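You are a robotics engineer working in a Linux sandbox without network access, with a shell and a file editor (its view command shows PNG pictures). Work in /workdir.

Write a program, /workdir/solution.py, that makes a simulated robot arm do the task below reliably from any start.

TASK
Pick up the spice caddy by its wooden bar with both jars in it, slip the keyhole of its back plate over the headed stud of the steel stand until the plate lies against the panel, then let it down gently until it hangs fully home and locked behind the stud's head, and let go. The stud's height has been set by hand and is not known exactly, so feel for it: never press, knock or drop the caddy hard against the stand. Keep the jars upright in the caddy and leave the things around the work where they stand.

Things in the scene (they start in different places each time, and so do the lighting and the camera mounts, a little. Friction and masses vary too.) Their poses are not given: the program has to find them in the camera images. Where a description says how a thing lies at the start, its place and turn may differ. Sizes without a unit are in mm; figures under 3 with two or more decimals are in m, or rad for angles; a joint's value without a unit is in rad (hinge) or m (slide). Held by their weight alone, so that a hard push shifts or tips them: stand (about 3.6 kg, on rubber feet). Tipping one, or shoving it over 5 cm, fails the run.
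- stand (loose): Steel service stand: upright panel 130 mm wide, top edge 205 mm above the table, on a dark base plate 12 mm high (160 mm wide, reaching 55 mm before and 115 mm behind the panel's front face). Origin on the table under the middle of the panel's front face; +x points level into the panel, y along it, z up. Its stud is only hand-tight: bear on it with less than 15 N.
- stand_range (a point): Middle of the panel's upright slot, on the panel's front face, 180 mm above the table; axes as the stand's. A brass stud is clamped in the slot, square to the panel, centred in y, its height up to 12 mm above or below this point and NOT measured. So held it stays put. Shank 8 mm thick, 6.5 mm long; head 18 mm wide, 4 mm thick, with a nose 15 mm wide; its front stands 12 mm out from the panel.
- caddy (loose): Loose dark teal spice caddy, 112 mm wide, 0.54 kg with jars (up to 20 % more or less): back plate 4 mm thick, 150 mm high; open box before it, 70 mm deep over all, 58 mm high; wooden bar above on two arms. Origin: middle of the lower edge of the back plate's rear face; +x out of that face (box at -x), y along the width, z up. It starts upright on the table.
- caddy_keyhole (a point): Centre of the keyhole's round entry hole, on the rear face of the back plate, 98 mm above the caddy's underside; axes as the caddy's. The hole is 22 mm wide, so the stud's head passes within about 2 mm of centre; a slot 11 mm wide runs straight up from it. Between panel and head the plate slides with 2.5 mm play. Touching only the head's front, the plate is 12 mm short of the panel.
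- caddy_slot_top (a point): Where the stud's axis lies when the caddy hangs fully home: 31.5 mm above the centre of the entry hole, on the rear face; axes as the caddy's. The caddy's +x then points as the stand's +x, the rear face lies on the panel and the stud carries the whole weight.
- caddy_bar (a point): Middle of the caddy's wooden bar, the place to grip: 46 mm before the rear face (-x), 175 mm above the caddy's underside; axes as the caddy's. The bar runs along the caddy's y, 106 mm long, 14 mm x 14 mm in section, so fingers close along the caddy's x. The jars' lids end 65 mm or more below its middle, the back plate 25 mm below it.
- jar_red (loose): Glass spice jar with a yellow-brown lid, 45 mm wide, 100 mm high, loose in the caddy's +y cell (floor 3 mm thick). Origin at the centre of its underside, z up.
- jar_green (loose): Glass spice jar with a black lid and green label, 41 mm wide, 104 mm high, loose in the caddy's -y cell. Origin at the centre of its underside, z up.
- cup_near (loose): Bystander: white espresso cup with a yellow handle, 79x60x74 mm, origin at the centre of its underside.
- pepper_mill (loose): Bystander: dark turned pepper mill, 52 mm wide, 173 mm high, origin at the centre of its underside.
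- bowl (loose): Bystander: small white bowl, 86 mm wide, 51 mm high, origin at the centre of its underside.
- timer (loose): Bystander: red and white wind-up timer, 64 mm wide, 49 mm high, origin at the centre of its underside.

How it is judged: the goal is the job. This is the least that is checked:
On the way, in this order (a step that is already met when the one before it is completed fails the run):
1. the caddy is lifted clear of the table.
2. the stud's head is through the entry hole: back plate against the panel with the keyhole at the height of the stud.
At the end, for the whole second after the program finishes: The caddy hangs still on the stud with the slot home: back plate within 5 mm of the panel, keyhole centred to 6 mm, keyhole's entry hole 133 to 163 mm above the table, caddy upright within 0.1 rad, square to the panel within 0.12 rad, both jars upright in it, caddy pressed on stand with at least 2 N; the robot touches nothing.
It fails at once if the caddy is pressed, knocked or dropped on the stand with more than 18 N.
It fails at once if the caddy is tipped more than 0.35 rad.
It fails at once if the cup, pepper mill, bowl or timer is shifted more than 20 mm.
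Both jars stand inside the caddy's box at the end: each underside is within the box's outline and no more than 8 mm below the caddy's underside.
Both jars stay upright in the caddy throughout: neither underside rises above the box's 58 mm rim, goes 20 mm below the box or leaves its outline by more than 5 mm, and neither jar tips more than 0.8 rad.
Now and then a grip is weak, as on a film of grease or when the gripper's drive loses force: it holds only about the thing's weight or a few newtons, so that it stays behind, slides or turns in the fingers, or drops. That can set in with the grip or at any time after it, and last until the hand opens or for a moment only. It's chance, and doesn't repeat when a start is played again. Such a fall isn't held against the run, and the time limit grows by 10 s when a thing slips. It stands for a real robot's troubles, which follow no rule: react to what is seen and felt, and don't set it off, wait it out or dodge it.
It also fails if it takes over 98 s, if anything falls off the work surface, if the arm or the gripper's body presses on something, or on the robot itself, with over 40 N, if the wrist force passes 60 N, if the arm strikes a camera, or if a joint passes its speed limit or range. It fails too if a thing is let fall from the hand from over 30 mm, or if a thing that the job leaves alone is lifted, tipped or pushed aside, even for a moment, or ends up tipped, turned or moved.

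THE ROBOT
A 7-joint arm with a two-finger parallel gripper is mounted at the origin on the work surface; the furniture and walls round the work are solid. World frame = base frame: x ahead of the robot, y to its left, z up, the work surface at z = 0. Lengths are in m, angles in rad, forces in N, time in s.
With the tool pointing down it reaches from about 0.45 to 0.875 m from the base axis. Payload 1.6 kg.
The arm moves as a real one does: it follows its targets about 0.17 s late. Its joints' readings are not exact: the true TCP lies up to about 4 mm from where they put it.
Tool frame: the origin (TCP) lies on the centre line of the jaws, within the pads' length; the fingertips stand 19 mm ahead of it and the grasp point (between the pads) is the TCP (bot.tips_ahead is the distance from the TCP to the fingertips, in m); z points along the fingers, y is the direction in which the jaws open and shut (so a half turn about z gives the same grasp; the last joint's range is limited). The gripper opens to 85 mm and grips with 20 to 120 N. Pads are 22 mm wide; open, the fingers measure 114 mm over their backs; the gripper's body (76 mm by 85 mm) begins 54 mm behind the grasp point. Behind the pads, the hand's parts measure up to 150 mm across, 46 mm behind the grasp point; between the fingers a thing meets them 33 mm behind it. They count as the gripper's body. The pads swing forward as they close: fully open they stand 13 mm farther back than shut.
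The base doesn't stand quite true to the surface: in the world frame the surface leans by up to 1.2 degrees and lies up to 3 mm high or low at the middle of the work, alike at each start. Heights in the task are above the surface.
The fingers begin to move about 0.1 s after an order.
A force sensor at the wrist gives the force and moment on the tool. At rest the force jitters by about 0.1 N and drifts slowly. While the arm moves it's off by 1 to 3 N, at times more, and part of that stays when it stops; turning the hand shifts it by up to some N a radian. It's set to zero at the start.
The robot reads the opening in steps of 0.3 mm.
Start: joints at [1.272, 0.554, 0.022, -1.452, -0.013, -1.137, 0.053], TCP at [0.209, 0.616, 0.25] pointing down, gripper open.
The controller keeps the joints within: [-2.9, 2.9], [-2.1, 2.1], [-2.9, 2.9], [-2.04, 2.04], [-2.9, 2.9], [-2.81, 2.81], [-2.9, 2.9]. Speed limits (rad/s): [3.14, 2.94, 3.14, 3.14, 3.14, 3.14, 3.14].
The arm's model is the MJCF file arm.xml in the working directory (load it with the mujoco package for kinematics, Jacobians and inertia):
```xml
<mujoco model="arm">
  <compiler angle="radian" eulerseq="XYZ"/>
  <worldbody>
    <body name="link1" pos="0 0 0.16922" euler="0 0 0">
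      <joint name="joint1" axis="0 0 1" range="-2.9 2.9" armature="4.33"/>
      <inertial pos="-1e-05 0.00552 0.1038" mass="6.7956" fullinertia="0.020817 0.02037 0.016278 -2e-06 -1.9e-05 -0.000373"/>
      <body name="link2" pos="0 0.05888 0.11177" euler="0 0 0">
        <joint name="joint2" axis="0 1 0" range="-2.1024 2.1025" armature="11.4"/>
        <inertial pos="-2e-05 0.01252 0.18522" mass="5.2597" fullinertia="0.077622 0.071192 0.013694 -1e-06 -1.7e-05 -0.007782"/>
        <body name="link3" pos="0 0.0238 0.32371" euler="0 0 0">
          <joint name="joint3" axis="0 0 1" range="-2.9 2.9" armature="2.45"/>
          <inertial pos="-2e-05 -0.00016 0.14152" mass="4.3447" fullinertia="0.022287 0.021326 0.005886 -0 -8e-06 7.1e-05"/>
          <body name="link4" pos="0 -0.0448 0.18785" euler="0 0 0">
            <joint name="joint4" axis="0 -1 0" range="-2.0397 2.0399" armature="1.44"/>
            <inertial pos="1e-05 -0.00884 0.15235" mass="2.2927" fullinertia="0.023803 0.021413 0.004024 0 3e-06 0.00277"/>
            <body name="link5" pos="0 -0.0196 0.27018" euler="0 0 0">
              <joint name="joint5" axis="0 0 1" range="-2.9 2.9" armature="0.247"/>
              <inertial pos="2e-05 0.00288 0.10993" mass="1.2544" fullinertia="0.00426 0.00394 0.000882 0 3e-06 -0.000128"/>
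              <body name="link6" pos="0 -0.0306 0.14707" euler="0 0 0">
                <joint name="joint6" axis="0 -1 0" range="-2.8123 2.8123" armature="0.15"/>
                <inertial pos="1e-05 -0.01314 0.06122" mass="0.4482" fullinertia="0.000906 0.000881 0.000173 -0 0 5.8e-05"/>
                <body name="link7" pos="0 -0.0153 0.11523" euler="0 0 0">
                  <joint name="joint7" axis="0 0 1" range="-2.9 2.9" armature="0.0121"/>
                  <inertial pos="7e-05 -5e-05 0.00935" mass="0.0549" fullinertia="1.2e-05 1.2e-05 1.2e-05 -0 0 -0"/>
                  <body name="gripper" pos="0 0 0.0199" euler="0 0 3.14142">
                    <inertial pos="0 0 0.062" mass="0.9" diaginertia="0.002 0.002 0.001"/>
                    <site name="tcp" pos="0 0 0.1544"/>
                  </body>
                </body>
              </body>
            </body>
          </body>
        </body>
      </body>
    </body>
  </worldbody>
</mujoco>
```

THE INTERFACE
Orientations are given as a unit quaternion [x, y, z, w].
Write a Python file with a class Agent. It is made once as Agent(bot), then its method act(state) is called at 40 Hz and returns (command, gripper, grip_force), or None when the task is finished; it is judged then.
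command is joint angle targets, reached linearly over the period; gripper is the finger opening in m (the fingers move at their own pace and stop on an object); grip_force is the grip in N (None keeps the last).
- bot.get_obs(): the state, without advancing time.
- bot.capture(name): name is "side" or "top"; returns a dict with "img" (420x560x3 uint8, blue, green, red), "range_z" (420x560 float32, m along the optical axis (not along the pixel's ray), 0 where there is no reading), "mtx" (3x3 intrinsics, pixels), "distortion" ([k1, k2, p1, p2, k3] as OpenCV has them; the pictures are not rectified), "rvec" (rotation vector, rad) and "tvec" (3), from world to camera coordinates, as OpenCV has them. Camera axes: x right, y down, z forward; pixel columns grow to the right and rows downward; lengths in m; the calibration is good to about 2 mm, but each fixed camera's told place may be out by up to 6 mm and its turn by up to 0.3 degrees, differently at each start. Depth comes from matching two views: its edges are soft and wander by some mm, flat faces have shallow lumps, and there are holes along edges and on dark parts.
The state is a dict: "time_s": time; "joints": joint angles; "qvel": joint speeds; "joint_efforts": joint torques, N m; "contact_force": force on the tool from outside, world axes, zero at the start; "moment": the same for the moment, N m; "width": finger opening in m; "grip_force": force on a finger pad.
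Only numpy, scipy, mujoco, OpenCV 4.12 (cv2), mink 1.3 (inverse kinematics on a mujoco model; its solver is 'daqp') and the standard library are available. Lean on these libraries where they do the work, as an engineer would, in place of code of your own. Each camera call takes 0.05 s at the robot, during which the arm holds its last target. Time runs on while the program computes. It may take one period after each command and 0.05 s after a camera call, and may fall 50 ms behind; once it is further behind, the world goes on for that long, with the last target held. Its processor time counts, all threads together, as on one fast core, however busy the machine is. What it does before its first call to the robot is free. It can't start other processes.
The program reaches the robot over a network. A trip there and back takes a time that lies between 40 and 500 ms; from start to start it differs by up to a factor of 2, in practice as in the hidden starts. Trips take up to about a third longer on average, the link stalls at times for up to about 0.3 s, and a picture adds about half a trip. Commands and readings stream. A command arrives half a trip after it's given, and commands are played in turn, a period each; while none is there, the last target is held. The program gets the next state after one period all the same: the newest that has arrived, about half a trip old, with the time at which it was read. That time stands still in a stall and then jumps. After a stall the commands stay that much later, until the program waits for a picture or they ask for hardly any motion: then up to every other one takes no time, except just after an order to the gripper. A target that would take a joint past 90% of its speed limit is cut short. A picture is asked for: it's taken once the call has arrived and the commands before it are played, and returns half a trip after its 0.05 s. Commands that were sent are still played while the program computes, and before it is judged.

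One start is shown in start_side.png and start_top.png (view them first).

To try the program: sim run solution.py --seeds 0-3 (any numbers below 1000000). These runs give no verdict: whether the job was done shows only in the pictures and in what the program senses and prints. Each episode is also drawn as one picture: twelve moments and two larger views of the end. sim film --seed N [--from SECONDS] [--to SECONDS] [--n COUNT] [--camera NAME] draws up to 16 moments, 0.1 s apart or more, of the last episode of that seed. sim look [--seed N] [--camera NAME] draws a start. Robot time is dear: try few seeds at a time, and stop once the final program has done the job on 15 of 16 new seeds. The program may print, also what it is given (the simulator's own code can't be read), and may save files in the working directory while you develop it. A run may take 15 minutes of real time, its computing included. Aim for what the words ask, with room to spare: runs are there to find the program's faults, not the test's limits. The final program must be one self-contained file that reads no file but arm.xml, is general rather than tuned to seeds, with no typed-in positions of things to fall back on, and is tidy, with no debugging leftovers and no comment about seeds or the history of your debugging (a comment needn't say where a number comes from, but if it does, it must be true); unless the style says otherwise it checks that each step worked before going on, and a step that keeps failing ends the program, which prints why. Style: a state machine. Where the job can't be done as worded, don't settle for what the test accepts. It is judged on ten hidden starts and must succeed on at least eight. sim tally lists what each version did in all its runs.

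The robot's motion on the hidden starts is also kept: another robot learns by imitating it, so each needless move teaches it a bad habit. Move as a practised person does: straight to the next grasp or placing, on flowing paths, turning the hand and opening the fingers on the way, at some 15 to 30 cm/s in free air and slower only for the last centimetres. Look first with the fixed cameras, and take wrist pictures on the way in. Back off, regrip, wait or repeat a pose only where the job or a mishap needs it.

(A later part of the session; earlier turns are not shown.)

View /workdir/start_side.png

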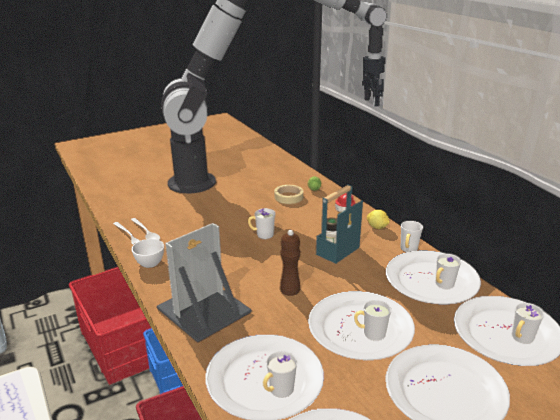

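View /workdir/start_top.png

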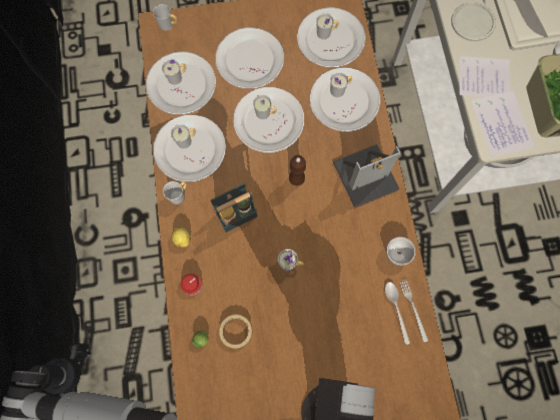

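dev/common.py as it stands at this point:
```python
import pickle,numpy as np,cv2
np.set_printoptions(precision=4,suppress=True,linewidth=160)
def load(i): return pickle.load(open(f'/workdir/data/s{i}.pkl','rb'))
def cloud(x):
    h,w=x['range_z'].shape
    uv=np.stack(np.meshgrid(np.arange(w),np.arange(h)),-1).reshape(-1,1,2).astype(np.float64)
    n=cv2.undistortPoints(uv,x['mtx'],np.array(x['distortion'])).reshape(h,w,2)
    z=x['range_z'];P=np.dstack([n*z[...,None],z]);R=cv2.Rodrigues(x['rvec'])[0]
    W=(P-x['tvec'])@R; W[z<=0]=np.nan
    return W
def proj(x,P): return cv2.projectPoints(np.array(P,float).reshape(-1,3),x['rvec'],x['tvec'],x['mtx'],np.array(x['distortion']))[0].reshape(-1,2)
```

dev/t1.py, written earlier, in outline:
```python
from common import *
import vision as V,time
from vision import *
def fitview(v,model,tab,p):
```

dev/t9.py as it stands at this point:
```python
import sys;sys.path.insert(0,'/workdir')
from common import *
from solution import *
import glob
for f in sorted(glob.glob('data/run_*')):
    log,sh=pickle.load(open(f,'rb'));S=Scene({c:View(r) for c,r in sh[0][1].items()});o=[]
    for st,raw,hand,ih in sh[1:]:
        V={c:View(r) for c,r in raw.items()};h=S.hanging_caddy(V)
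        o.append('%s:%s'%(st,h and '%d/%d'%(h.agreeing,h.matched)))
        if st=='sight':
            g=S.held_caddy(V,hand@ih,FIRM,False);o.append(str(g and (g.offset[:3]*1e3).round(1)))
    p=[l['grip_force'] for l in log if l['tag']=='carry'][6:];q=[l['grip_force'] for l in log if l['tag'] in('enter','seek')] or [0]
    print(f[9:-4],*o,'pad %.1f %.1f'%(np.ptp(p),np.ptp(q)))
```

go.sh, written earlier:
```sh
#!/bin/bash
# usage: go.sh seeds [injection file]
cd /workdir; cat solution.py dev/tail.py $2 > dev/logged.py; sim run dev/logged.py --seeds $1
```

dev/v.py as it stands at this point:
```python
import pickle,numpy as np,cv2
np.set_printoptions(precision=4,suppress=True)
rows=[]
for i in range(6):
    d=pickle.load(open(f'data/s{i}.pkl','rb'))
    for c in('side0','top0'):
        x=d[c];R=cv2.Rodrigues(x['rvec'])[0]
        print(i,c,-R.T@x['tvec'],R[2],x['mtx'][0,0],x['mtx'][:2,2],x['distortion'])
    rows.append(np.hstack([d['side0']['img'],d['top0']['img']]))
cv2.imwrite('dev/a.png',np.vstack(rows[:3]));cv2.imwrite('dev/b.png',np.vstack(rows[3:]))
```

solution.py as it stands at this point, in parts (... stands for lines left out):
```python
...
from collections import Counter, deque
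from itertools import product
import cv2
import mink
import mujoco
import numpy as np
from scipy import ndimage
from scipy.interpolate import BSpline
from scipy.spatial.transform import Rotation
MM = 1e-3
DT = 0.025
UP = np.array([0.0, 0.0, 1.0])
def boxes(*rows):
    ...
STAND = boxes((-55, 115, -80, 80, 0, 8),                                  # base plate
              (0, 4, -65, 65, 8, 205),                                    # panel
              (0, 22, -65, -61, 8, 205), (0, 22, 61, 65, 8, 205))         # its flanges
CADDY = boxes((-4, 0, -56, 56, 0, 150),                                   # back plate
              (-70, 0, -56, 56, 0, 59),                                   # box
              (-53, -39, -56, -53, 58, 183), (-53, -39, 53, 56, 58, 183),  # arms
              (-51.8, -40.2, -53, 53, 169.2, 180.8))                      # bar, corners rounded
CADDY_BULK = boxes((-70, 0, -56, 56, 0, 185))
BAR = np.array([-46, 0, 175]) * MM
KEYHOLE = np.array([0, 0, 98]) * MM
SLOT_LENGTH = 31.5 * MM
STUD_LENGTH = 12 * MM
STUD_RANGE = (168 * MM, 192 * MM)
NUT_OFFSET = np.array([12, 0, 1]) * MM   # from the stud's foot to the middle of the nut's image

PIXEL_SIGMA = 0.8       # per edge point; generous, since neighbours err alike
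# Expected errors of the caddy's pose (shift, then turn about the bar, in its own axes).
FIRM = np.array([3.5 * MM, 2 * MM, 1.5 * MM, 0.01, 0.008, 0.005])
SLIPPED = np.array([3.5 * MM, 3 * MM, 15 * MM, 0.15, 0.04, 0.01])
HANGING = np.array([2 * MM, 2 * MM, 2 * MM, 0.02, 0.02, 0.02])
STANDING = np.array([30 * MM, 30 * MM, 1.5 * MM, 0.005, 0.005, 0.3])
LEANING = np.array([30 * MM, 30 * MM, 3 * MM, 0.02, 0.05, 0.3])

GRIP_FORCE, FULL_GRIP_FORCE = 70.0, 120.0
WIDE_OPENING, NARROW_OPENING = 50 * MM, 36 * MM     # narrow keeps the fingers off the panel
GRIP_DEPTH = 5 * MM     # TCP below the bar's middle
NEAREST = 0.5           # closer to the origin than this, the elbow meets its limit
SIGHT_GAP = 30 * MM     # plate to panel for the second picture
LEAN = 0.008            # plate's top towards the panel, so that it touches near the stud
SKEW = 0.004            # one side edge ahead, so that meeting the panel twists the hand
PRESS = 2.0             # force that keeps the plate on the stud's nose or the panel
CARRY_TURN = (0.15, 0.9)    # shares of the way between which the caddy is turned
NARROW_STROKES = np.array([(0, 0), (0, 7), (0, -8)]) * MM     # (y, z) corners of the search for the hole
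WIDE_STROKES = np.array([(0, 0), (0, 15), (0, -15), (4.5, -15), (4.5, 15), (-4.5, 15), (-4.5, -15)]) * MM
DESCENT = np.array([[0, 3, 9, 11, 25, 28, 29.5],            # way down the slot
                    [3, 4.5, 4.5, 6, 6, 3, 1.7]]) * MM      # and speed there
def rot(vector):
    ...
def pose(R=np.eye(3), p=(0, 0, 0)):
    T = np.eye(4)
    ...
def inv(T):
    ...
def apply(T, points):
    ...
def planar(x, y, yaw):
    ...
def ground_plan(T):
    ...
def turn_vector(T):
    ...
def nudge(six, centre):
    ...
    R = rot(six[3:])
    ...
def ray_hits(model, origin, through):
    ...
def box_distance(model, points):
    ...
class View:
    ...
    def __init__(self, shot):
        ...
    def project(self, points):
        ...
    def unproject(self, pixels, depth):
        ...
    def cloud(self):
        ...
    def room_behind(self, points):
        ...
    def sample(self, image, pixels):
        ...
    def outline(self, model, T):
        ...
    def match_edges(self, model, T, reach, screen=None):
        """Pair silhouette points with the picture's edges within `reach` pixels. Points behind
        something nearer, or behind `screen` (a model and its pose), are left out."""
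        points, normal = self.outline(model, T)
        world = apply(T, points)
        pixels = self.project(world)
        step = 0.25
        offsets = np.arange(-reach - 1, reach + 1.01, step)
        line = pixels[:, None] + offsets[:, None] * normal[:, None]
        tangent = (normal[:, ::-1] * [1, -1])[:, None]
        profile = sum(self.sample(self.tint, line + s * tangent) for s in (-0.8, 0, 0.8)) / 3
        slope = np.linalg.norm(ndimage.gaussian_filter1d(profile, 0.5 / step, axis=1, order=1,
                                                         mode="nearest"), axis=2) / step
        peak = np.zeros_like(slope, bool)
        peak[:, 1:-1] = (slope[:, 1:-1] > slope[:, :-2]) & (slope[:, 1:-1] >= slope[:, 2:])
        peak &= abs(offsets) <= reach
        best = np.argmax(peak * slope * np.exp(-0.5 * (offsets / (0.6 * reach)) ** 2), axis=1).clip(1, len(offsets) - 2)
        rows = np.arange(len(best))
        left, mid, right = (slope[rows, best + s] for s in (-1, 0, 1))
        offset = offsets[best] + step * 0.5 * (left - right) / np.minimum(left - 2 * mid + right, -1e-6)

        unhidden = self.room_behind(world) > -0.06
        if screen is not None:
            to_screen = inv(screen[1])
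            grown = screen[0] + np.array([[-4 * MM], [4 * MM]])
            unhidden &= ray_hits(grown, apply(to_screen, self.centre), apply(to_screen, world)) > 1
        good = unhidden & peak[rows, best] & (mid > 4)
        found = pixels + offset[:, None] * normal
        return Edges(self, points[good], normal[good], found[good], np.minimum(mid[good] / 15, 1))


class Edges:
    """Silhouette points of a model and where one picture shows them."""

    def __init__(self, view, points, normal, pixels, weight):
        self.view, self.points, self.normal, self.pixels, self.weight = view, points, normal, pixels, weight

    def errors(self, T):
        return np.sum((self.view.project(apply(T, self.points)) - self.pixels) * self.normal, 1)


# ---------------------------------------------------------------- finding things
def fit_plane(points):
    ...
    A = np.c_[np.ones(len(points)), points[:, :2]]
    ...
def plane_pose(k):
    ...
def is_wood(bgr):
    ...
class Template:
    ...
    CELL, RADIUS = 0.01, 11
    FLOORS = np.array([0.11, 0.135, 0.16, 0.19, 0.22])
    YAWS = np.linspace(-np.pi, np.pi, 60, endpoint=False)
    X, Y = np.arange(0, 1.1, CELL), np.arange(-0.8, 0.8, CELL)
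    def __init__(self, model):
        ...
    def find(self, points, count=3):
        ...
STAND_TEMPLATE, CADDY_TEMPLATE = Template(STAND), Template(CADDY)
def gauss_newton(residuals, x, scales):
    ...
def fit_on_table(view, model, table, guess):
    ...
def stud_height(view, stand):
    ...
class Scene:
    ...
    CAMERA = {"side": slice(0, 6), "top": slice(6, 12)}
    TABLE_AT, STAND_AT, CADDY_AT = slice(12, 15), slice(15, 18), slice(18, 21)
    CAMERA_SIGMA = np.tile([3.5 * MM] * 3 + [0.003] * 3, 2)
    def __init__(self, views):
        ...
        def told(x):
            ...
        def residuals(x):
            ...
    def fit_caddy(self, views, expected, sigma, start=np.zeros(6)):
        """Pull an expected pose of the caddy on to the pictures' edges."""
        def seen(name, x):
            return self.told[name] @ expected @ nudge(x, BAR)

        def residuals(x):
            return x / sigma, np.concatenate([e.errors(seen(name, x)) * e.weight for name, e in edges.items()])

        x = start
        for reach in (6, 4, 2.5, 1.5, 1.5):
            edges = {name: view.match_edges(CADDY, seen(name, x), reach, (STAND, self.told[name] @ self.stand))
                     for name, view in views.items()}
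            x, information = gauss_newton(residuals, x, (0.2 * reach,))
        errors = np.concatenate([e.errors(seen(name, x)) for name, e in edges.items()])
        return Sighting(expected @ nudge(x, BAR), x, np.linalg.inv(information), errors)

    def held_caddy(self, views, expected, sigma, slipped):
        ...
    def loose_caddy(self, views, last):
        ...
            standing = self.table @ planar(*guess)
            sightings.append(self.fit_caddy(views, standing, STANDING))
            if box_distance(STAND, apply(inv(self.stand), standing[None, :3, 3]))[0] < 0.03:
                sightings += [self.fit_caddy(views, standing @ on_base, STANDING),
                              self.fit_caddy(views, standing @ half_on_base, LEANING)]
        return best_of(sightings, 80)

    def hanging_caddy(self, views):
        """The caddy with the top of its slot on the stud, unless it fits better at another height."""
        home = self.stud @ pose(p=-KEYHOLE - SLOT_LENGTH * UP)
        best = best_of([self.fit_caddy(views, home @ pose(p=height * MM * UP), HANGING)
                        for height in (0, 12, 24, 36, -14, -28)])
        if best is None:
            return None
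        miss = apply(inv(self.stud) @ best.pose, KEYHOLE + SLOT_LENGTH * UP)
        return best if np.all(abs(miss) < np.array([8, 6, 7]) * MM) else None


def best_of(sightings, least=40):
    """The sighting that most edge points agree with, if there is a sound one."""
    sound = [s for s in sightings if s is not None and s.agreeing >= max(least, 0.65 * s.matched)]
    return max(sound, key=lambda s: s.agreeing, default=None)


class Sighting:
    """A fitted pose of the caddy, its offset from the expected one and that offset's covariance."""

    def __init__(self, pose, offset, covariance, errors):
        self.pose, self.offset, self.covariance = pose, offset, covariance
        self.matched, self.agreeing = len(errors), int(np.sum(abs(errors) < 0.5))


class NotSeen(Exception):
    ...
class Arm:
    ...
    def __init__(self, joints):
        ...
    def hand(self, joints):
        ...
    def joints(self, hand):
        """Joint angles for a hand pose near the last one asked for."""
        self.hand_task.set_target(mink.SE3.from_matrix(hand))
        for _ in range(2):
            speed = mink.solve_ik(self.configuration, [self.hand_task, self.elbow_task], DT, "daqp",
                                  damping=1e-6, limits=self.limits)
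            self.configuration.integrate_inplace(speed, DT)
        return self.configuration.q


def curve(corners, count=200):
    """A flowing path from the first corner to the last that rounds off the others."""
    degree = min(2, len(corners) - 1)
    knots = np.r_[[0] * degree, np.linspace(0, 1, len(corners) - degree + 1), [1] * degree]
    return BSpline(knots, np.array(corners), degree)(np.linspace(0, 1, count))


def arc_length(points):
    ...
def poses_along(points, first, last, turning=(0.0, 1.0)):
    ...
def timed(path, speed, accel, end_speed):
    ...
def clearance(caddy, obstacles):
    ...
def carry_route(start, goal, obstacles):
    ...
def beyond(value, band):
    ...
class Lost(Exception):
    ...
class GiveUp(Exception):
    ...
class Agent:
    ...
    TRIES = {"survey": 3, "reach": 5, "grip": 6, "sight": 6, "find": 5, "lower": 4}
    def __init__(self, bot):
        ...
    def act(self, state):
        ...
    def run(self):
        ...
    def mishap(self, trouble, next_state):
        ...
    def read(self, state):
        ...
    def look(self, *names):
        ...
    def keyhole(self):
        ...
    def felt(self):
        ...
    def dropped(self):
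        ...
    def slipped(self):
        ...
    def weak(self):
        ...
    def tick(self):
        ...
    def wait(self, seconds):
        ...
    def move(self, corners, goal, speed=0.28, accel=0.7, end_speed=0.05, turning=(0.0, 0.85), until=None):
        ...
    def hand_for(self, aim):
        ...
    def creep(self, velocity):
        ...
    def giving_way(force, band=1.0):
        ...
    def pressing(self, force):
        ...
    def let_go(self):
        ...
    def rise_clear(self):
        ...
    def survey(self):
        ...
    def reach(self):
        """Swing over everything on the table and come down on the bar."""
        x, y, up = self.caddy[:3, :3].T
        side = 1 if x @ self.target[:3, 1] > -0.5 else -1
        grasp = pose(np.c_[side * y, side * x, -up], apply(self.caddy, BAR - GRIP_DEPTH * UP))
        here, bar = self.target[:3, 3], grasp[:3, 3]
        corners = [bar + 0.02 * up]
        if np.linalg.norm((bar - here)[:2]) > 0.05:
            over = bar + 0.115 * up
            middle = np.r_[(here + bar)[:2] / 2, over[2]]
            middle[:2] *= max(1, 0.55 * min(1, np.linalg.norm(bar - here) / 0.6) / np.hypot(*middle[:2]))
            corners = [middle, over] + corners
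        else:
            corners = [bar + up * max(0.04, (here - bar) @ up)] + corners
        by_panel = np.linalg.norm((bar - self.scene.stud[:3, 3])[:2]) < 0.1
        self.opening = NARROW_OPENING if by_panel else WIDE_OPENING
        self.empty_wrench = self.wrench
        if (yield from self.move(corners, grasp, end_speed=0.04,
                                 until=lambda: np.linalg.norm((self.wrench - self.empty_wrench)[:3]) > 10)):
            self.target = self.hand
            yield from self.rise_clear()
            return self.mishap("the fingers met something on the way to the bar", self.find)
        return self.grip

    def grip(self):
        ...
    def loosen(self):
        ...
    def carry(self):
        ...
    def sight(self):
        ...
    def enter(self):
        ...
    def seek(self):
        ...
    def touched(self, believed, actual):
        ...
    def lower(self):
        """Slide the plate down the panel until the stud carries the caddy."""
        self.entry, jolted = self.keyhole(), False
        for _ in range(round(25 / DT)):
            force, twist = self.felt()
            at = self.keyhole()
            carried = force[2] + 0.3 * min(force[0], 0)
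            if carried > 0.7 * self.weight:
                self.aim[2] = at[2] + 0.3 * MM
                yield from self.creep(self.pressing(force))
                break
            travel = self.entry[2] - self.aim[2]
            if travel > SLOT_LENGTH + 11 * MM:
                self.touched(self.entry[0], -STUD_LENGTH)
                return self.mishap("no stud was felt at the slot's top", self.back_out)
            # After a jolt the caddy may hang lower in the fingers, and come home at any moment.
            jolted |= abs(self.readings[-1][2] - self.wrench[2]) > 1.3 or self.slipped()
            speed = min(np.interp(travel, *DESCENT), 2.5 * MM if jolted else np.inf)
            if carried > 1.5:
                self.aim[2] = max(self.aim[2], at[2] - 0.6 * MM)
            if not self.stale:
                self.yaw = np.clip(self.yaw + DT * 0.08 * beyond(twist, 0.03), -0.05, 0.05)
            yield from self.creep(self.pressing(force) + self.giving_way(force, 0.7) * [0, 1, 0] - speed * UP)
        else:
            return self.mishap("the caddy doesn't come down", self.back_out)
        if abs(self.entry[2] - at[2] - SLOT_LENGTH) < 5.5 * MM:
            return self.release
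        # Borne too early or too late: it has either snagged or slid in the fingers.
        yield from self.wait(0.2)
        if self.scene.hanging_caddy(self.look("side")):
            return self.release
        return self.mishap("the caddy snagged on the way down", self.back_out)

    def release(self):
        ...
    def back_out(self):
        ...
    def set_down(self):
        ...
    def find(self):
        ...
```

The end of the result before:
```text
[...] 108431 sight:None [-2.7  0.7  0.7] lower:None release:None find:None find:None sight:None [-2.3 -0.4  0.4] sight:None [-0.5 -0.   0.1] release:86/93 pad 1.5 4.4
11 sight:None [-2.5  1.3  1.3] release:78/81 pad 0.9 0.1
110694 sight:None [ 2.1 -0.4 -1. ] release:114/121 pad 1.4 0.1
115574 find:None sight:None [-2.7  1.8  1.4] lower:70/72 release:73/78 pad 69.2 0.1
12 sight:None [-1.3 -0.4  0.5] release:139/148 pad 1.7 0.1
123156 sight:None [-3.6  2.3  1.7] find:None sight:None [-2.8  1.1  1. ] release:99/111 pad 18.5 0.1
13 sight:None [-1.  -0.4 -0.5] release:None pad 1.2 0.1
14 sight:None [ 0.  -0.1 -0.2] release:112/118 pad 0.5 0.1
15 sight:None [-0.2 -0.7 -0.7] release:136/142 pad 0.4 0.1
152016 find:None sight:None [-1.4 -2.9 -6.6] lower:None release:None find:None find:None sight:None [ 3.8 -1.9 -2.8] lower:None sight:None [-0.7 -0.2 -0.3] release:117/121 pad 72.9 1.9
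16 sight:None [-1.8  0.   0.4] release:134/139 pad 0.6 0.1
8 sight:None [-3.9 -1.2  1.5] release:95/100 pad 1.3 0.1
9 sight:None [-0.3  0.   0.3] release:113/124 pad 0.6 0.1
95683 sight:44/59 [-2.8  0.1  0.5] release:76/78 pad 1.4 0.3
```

```bash
cd /workdir; cat > dev/t10.py <<'E'
import sys;sys.path.insert(0,'/workdir')
from common import *
from solution import *
from t1 import draw
ims=[]
for f,k in(('13',-1),('95683',1),('95683',-1),('11',-1)):
    log,sh=pickle.load(open(f'data/run_{f}.pkl','rb'));S=Scene({c:View(r) for c,r in sh[0][1].items()});V={c:View(r) for c,r in sh[k][1].items()}
    home=S.stud@pose(p=-KEYHOLE-SLOT_LENGTH*UP);G=[S.fit_caddy(V,home@pose(p=h*MM*UP),HANGING) for h in(0,12,24,36,-14,-28)]
    print(f,[(g.agreeing,g.matched,(1e3*(inv(home)@g.pose)[:3,3]).round(0).tolist()) for g in G])
    for g in(G[0],max(G[1:],key=lambda g:g.agreeing)):
        v=V['side'];T=S.told['side']@g.pose;ims.append(draw(v,v.match_edges(CADDY,T,1.5,(STAND,S.told['side']@S.stand)),T))
cv2.imwrite('dev/c.png',np.vstack([np.hstack(ims[::2]),np.hstack(ims[1::2])]))
E
python dev/t10.py
```

View /workdir/dev/c.png

```text
13 [(75, 81, [-0.0, 0.0, -0.0]), (72, 103, [-0.0, 1.0, 16.0]), (76, 106, [1.0, 2.0, 19.0]), (54, 76, [1.0, -0.0, 36.0]), (50, 68, [1.0, -1.0, -17.0]), (38, 58, [3.0, 1.0, -35.0])]
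95683 [(44, 59, [-2.0, -0.0, 4.0]), (39, 58, [3.0, -1.0, 7.0]), (53, 82, [0.0, -0.0, 23.0]), (41, 64, [-0.0, -1.0, 35.0]), (13, 21, [-0.0, -0.0, -14.0]), (4, 6, [-0.0, -0.0, -28.0])]
95683 [(76, 78, [0.0, -1.0, -0.0]), (61, 70, [1.0, -1.0, 10.0]), (54, 79, [2.0, -1.0, 20.0]), (56, 79, [2.0, -1.0, 37.0]), (33, 38, [2.0, -1.0, -17.0]), (34, 38, [-4.0, 0.0, -21.0])]
11 [(78, 81, [0.0, -0.0, -0.0]), (65, 91, [0.0, 0.0, 10.0]), (40, 59, [0.0, -0.0, 24.0]), (53, 66, [0.0, -0.0, 36.0]), (40, 49, [1.0, 0.0, -16.0]), (19, 30, [0.0, -1.0, -28.0])]
```

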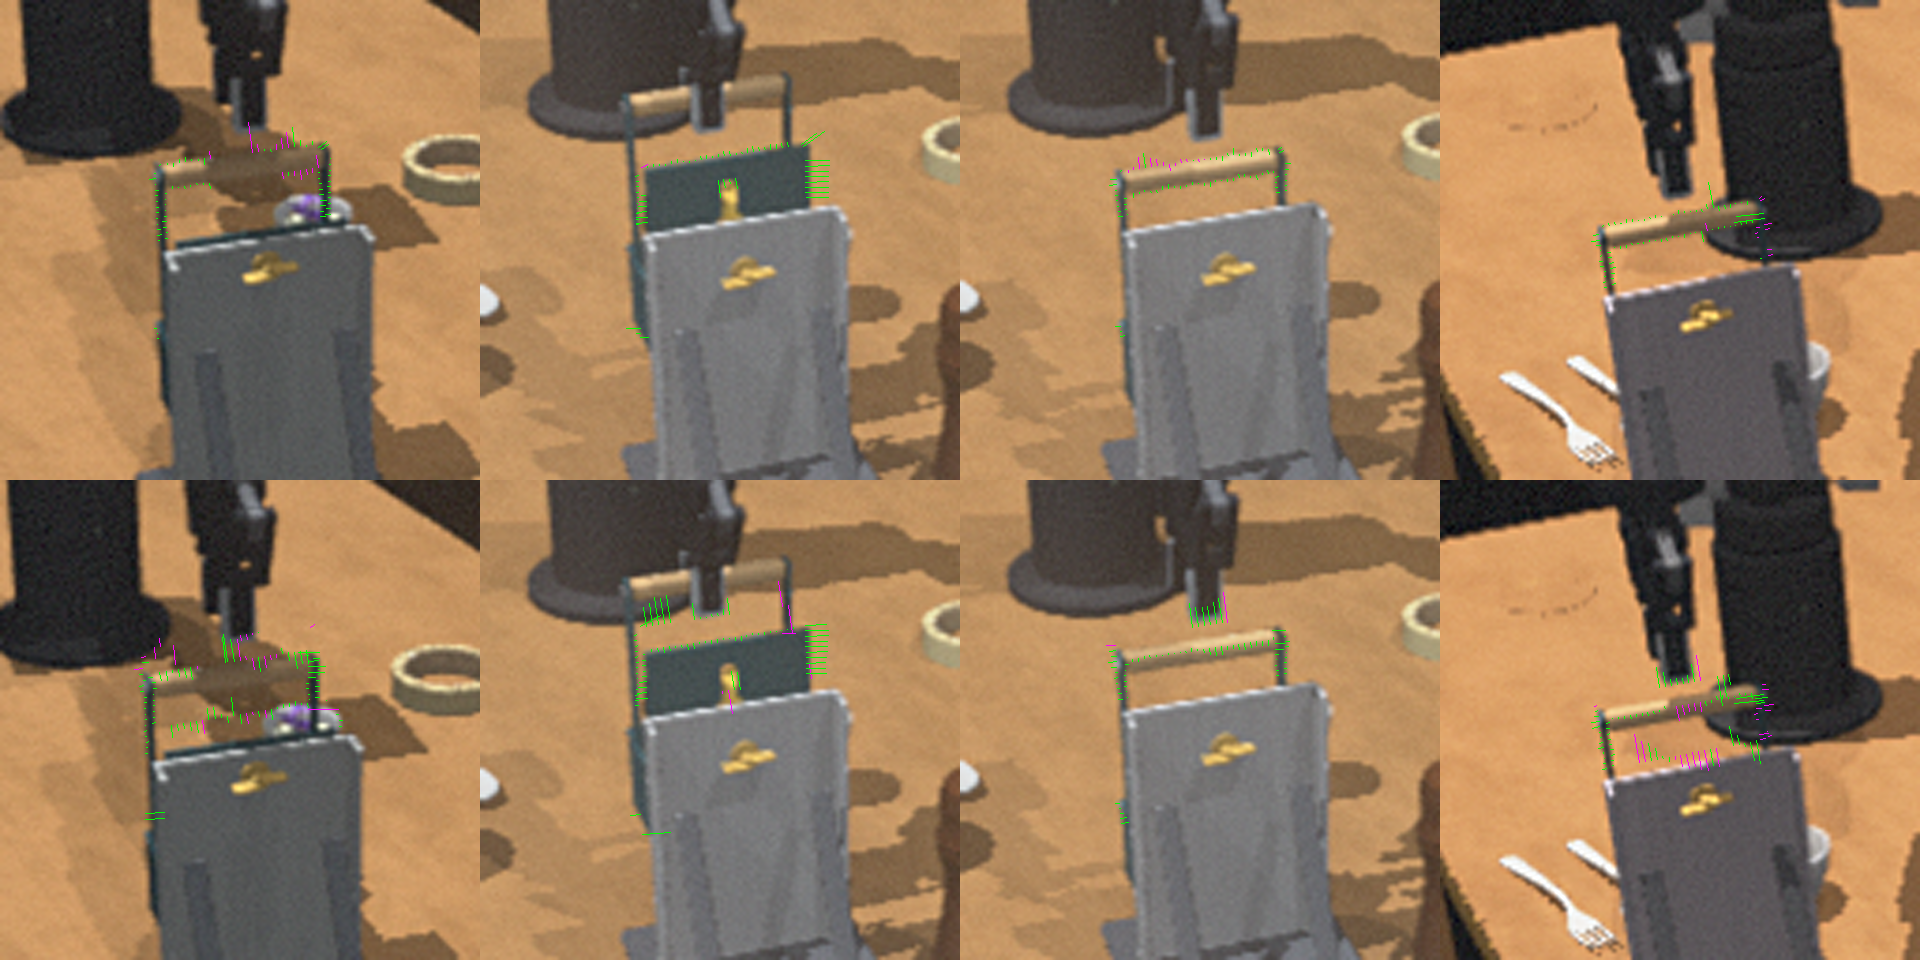

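```bash
cd /workdir; python - <<'E'
s=open('solution.py').read()
def rep(a,b):
    global s
    assert s.count(a)==1,(s.count(a),a); s=s.replace(a,b)
rep("np.minimum(mid[good] / 15, 1))","np.minimum(mid[good] / 15, 1), unhidden.sum())")
rep('''    def __init__(self, view, points, normal, pixels, weight):
''','''    def __init__(self, view, points, normal, pixels, weight, unhidden):
''')
rep("view, points, normal, pixels, weight\n","view, points, normal, pixels, weight\n        self.unhidden = unhidden     # how many points should have found an edge\n")
rep("np.linalg.inv(information), errors)","np.linalg.inv(information), errors,\n                        sum(e.unhidden for e in edges.values()))")
rep("offset, covariance, errors):","offset, covariance, errors, unhidden):")
rep("int(np.sum(abs(errors) < 0.5))\n","int(np.sum(abs(errors) < 0.5))\n        self.score = self.agreeing - 0.6 * (unhidden - self.agreeing)\n")
rep("The sighting that most edge points agree with","The sighting that the edges bear out best")
rep("key=lambda s: s.agreeing","key=lambda s: s.score")
rep('''        if best is None:
            return None
        miss''','''        if best is None or best.agreeing < 0.8 * best.matched:
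            return None
        miss''')
open('solution.py','w').write(s)
E
python dev/t9.py | sed 's/pad.*//'
cat > dev/inj_late.py <<'E'
_s=_Base.sight
def sight(s):
    r=yield from _s(s)
    if 'd' not in s.inj:
        s.inj['d']=1;s.in_hand=s.in_hand@pose(p=(0,.003,.006));s.aim=s.aim+[0,0,0]
    return r
_Base.sight=sight
E
for p in "16 wrong" "21 slid" "22 late" "25 weak"; do set -- $p; echo "== $2"; dev/go.sh $1 dev/inj_$2.py $2; done
```

```text
10 sight:None [-3.5  1.2  1.1] release:133/143 
103767 sight:None [-1.3  0.2  0.2] find:None find:None 
105396 find:None find:None 
107464 sight:None [ 0.3  1.8 -7.1] sight:None [ 0.9 -0.1 -0.5] release:85/91 
108431 sight:None [-2.7  0.7  0.7] lower:None release:None find:None find:None sight:43/51 [-2.3 -0.4  0.4] sight:None [-0.5 -0.   0.1] release:86/93 
11 sight:None [-2.5  1.3  1.3] release:78/81 
110694 sight:None [ 2.1 -0.4 -1. ] release:114/121 
115574 find:None sight:None [-2.7  1.8  1.4] lower:70/72 release:73/78 
12 sight:None [-1.3 -0.4  0.5] release:139/148 
123156 sight:None [-3.6  2.3  1.7] find:None sight:None [-2.8  1.1  1. ] release:99/111 
13 sight:None [-1.  -0.4 -0.5] release:75/81 
14 sight:None [ 0.  -0.1 -0.2] release:112/118 
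15 sight:None [-0.2 -0.7 -0.7] release:136/142 
152016 find:None sight:None [-1.4 -2.9 -6.6] lower:None release:None find:None find:None sight:None [ 3.8 -1.9 -2.8] lower:None sight:None [-0.7 -0.2 -0.3] release:117/121 
16 sight:None [-1.8  0.   0.4] release:134/139 
8 sight:None [-3.9 -1.2  1.5] release:95/100 
9 sight:None [-0.3  0.   0.3] release:113/124 
95683 sight:None [-2.8  0.1  0.5] release:76/78 
== wrong
seed 16: ran (55.42 s, 1.18 s of it while the program computed)
  peaks (forces smoothed over 0.04 s; joint_speed as a share of its limit): {'wrist_N': 7.38, 'joint_speed': 0.23}
  printed:
    0.4 reach   | 4.1 grip   | 4.8 carry   | 7.3 sight   | SLIPPED[off [ -0.9   0.3  -3.6 -25.2   2.7   1.9] sd [2.8 0.8 1.4] 147 156 ] 8.7 enter   | 12.4 seek [-10.7   1.   -2.1]  | 19.2 s, seek: the hole wasn't found by feel
    19.2 back_out [-11.   -0.2  -6.8]  | 21.9 sight   | [off [-0.1 -0.1  0.4 -3.2  0.8  0.6] sd [0.9 0.4 0.5] 148 155 ] 23.4 enter   | 24.9 seek [-10.9   0.2  -0.3]  | 36.3 enter   | 39.3 lower [ -0.6   0.1 -11. ]  | 48.7 release [ -0.8   0.1 -44.3] yaw -0.007 | [home None ]
    50.1 s, release: the caddy isn't seen hanging after it was let go
    50.1 find   | [home None ]
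    [home None ]
    [loose None ]
    giving up: the caddy isn't seen hanging or standing upright anywhere
    
    peaks {'enter': 3.7, 'seek': 4.9, 'lower': 6.1, 'release': 7.6, 'back_out': 2.3} stud 184.2 W 5.4 minpad 29
    /workdir/data/run_108431.pkl
seed 16 drawn, picture: /workdir/pics/film_48_16.png
1 run
== slid
seed 21: ran (28.73 s, 0.67 s of it while the program computed)
  peaks (forces smoothed over 0.04 s; joint_speed as a share of its limit): {'wrist_N': 7.36, 'joint_speed': 0.18}
  printed:
    0.4 reach   | 5.3 grip   | 5.9 carry   | 8.6 sight   | [off [  0.3   1.8  -7.1   2.3 -21.3   0.6] sd [3.  0.9 1.4] 132 145 ] 10.2 enter   | 14.5 seek [-10.8   1.4  -3.3]  | 15.1 enter   | 17.9 lower [-1.4  0.5 -1.5]  | 25.9 release [ -1.7   0.7 -32.8] yaw -0.004 | [home (array([-0.2, -0.3, -0.2,  1.6, -7.3, -2.9]), 84, 91) ]
    done: the caddy hangs on the stud
    
    peaks {'enter': 4.1, 'seek': 6.4, 'lower': 6.1, 'release': 7.8, 'back_out': 0.0} stud 172.4 W 5.2 minpad 68
    /workdir/data/run_107464.pkl
seed 21 drawn, picture: /workdir/pics/film_49_21.png
1 run
== late
seed 22: ran (28.58 s, 0.34 s of it while the program computed)
  peaks (forces smoothed over 0.04 s; joint_speed as a share of its limit): {'wrist_N': 7.5, 'joint_speed': 0.3}
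  printed:
    0.6 reach   | 4.5 grip   | 5.1 carry   | 7.5 sight   | [off [-4.2 -0.8  0.6  1.3 -2.1  0.8] sd [1.8 0.9 1. ] 174 184 ] 9.1 enter   | 11.1 seek [-11.   -0.   -0.2]  | 12.4 enter   | 13.4 seek [-9.6 -0.6  4.4]  | 14.1 enter   | 16.9 lower [0.1 0.1 6.4]  | 25.6 release [  0.1   1.4 -26. ] yaw -0.005 | [home (array([-0.7, -2.4, -1. ,  2.7, -7.6, -2.2]), 127, 137) ]
    done: the caddy hangs on the stud
    
    peaks {'enter': 3.8, 'seek': 5.8, 'lower': 6.5, 'release': 8.9, 'back_out': 0.0} stud 171.7 W 5.5 minpad 68
    /workdir/data/run_110370.pkl
seed 22 drawn, picture: /workdir/pics/film_50_22.png
1 run
== weak
seed 25: ran (37.17 s, 0.69 s of it while the program computed)
  peaks (forces smoothed over 0.04 s; joint_speed as a share of its limit): {'wrist_N': 13.44, 'joint_speed': 0.28}
  printed:
    0.6 reach   | 5.3 grip   | 6.0 carry   | 8.5 sight   | SLIPPED[off [-1.7 -2.  -0.3 -0.2  1.8  3.3] sd [2.6 1.4 1.5] 159 178 ] 9.6 s, sight: the grip has gone weak
    9.6 set_down   | 15.4 find   | [loose (array([-3.130e-02, -1.597e-01,  1.000e-04]), array([-0.   , -0.001,  0.175]), 214, 248) ]
    16.2 reach   | 17.3 grip   | 17.9 carry   | 19.9 sight   | [off [-1.2 -1.  -0.   2.1 -1.1  1.1] sd [1.8 1.  1. ] 143 178 ] 21.4 enter   | 26.1 lower [ 0.4 -0.2 -0.4]  | 34.1 release [ -0.   -0.  -31.8] yaw -0.007 | [home (array([ 3. , -2.7, -8.8,  2.6, -2.6,  4.3]), 138, 158) ]
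    done: the caddy hangs on the stud
    
    peaks {'enter': 3.4, 'seek': 0.0, 'lower': 5.9, 'release': 8.2, 'back_out': 0.0} stud 187.4 W 4.5 minpad 68
    /workdir/data/run_128489.pkl
seed 25 drawn, picture: /workdir/pics/film_51_25.png
1 run
```

```bash
cd /workdir; python - <<'E'
s=open('solution.py').read()
def rep(a,b):
    global s
    assert s.count(a)==1,(s.count(a),a); s=s.replace(a,b)
rep("15 * MM, 0.15, 0.04, 0.01])","15 * MM, 0.15, 0.008, 0.005])")
rep("def hanging_caddy(self, views):","def hanging_caddy(self, views, height_tolerance=16 * MM):")
rep("abs(miss) < np.array([8, 6, 7]) * MM","abs(miss) < [8 * MM, 6 * MM, height_tolerance]")
rep('''        if self.scene.hanging_caddy(self.look("side")):''','''        if self.scene.hanging_caddy(self.look("side"), height_tolerance=7 * MM):''')
rep('''        side = 1 if x @ self.target[:3, 1] > -0.5 else -1
        grasp = pose(np.c_[side * y, side * x, -up], apply(self.caddy, BAR - GRIP_DEPTH * UP))
        here, bar = self.target[:3, 3], grasp[:3, 3]
''','''        here, bar = self.target[:3, 3], apply(self.caddy, BAR - GRIP_DEPTH * UP)
        grasp = self.arm.handier([pose(np.c_[side * y, side * x, -up], bar) for side in (1, -1)], self.target)
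''')
rep('''        return self.configuration.q
''','''        return self.configuration.q

    def handier(self, goals, now):
        """Of downward hand poses, the one with the least turn that keeps the last joint off its limit."""
        def cost(goal):
            turn = turn_vector(goal @ inv(now))[2]
            swing = np.arctan2(goal[1, 3], goal[0, 3]) - np.arctan2(now[1, 3], now[0, 3])
            return abs(self.configuration.q[6] + swing - turn) > 2.7, abs(turn)

        return min(goals, key=cost)
''')
open('solution.py','w').write(s)
E
cat > dev/t11.py <<'E'
import sys;sys.path.insert(0,'/workdir')
from common import *
from solution import *
import glob,os
Q0=np.array([1.272, 0.554, 0.022, -1.452, -0.013, -1.137, 0.053])
class Bot:
    def __init__(s,raw): s.raw=raw;s.q=Q0;s.t=0;s.w=.085
    def get_obs(s): return dict(time_s=s.t,joints=s.q,contact_force=np.zeros(3),moment=np.zeros(3),width=max(s.w,.013),grip_force=69. if s.w==0 else 0)
    def capture(s,n): return s.raw[n]
def go(name,raw,mod=None):
    b=Bot(raw);a=Agent(b);Q=[];E=[]
    if mod:
        a.scene=Scene({c:View(r) for c,r in raw.items()});a.caddy=a.scene.caddy_start=a.scene.table@planar(*mod);a.scene.obstacles=a.scene.obstacles[-250:]
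        def survey():
            yield
            return a.reach
        a.survey=survey
    while True:
        r=a.act(b.get_obs())
        if r is None or a.state=='sight':break
        b.q,b.w=r[0],r[1];b.t+=DT;Q.append(b.q);H=a.arm.hand(b.q);E.append([np.linalg.norm((H-a.target)[:3,3])*1e3,np.linalg.norm(turn_vector(H@inv(a.target)))])
    a.yaw=0
    for p in np.vstack([np.linspace([-.03,0,0],[0,0,0],40),np.linspace([0,0,0],[0,0,-.032],40)]):
        T=a.hand_for(p);q=a.arm.joints(T);Q.append(q);H=a.arm.hand(q);E.append([np.linalg.norm((H-T)[:3,3])*1e3,np.linalg.norm(turn_vector(H@inv(T)))])
    Q=np.array(Q);print(name,'t %.1f'%b.t,'err',np.max(E,0),'q3 %.2f %.2f q4 %.2f q7 %.2f %.2f'%(Q[:,2].min(),Q[:,2].max(),Q[:,3].min(),Q[:,6].min(),Q[:,6].max()),'vmax %.2f'%(abs(np.diff(Q,axis=0)).max()/DT))
for i in range(40):
    if os.path.exists(f'data/s{i}.pkl'):
        d=load(i);raw={c:d[c+'0'] for c in('side','top')};go(i,raw)
for f in('14','16'): go(f,pickle.load(open(f'data/run_{f}.pkl','rb'))[1][0][1])
d=load(28);raw={c:d[c+'0'] for c in('side','top')}
for m in((.47,-.3,.8),(.46,-.05,0),(.7,-.28,.8)): go(m,raw,m)
E
python dev/t11.py
```

```text
0 t 7.8 err [0. 0.] q3 0.02 0.02 q4 -1.94 q7 -2.09 0.05 vmax 0.97
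1 t 6.6 err [0. 0.] q3 0.02 0.02 q4 -1.75 q7 -2.13 0.05 vmax 0.89
2 t 7.6 err [0. 0.] q3 0.02 0.02 q4 -1.91 q7 -1.54 0.05 vmax 0.61
3 t 6.5 err [0. 0.] q3 0.02 0.02 q4 -1.73 q7 -1.93 0.05 vmax 0.67
4 t 7.2 err [0. 0.] q3 0.02 0.02 q4 -1.97 q7 -1.67 0.05 vmax 0.70
5 t 6.9 err [0. 0.] q3 0.02 0.02 q4 -1.99 q7 -1.89 0.05 vmax 0.66
10 t 6.8 err [0. 0.] q3 0.02 0.02 q4 -1.78 q7 -2.42 0.05 vmax 1.71
14 t 6.0 err [0. 0.] q3 0.02 0.02 q4 -1.98 q7 -1.99 0.05 vmax 0.86
15 t 8.4 err [0. 0.] q3 0.02 0.02 q4 -2.02 q7 -1.96 0.05 vmax 0.82
16 t 6.2 err [0. 0.] q3 0.02 0.02 q4 -1.74 q7 -1.74 0.05 vmax 0.76
17 t 7.3 err [0. 0.] q3 0.02 0.02 q4 -1.96 q7 -1.89 0.05 vmax 0.72
18 t 5.7 err [0.2922 0.0003] q3 -0.22 0.02 q4 -2.03 q7 -1.48 0.05 vmax 1.02
19 t 6.0 err [0. 0.] q3 0.02 0.02 q4 -1.88 q7 -1.54 0.05 vmax 0.59
20 t 6.4 err [0. 0.] q3 0.02 0.02 q4 -1.86 q7 -2.01 0.05 vmax 1.12
21 t 7.6 err [0. 0.] q3 0.02 0.02 q4 -1.84 q7 -1.20 0.05 vmax 0.58
22 t 6.4 err [0. 0.] q3 0.02 0.02 q4 -1.79 q7 -1.90 0.05 vmax 0.98
23 t 7.2 err [0. 0.] q3 0.02 0.02 q4 -2.02 q7 -1.27 0.05 vmax 0.59
24 t 6.5 err [0. 0.] q3 0.02 0.02 q4 -1.71 q7 -1.93 0.05 vmax 1.19
25 t 7.3 err [0. 0.] q3 0.02 0.02 q4 -1.80 q7 -2.15 0.05 vmax 0.89
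26 t 8.0 err [0. 0.] q3 0.02 0.02 q4 -1.91 q7 -1.36 0.05 vmax 0.55
27 t 6.3 err [0. 0.] q3 0.02 0.02 q4 -1.89 q7 -1.75 0.05 vmax 0.74
28 t 7.8 err [0. 0.] q3 0.02 0.02 q4 -1.84 q7 -2.18 0.05 vmax 1.02
29 t 6.2 err [0. 0.] q3 0.02 0.02 q4 -1.80 q7 -1.74 0.05 vmax 1.23
30 t 6.7 err [0. 0.] q3 0.02 0.02 q4 -1.99 q7 -1.61 0.05 vmax 0.72
31 t 6.5 err [0.185  0.0002] q3 -0.10 0.02 q4 -2.03 q7 -1.73 0.05 vmax 1.08
32 t 6.4 err [0. 0.] q3 0.02 0.02 q4 -1.67 q7 -1.72 0.05 vmax 1.08
33 t 6.2 err [0. 0.] q3 0.02 0.02 q4 -1.77 q7 -1.61 0.05 vmax 0.69
14 t 6.9 err [0.3219 0.0003] q3 -0.18 0.02 q4 -2.03 q7 -1.43 0.05 vmax 1.78
16 t 6.1 err [0.2578 0.0003] q3 -0.15 0.02 q4 -2.03 q7 -1.84 0.05 vmax 1.26
(0.47, -0.3, 0.8) t 8.9 err [0. 0.] q3 0.02 0.02 q4 -1.89 q7 -0.02 2.32 vmax 1.27
(0.46, -0.05, 0) t 6.7 err [0.6867 0.0007] q3 -0.52 0.02 q4 -2.03 q7 -1.91 0.05 vmax 1.09
(0.7, -0.28, 0.8) t 9.0 err [0. 0.] q3 0.02 0.02 q4 -1.80 q7 -0.02 2.32 vmax 1.21
```

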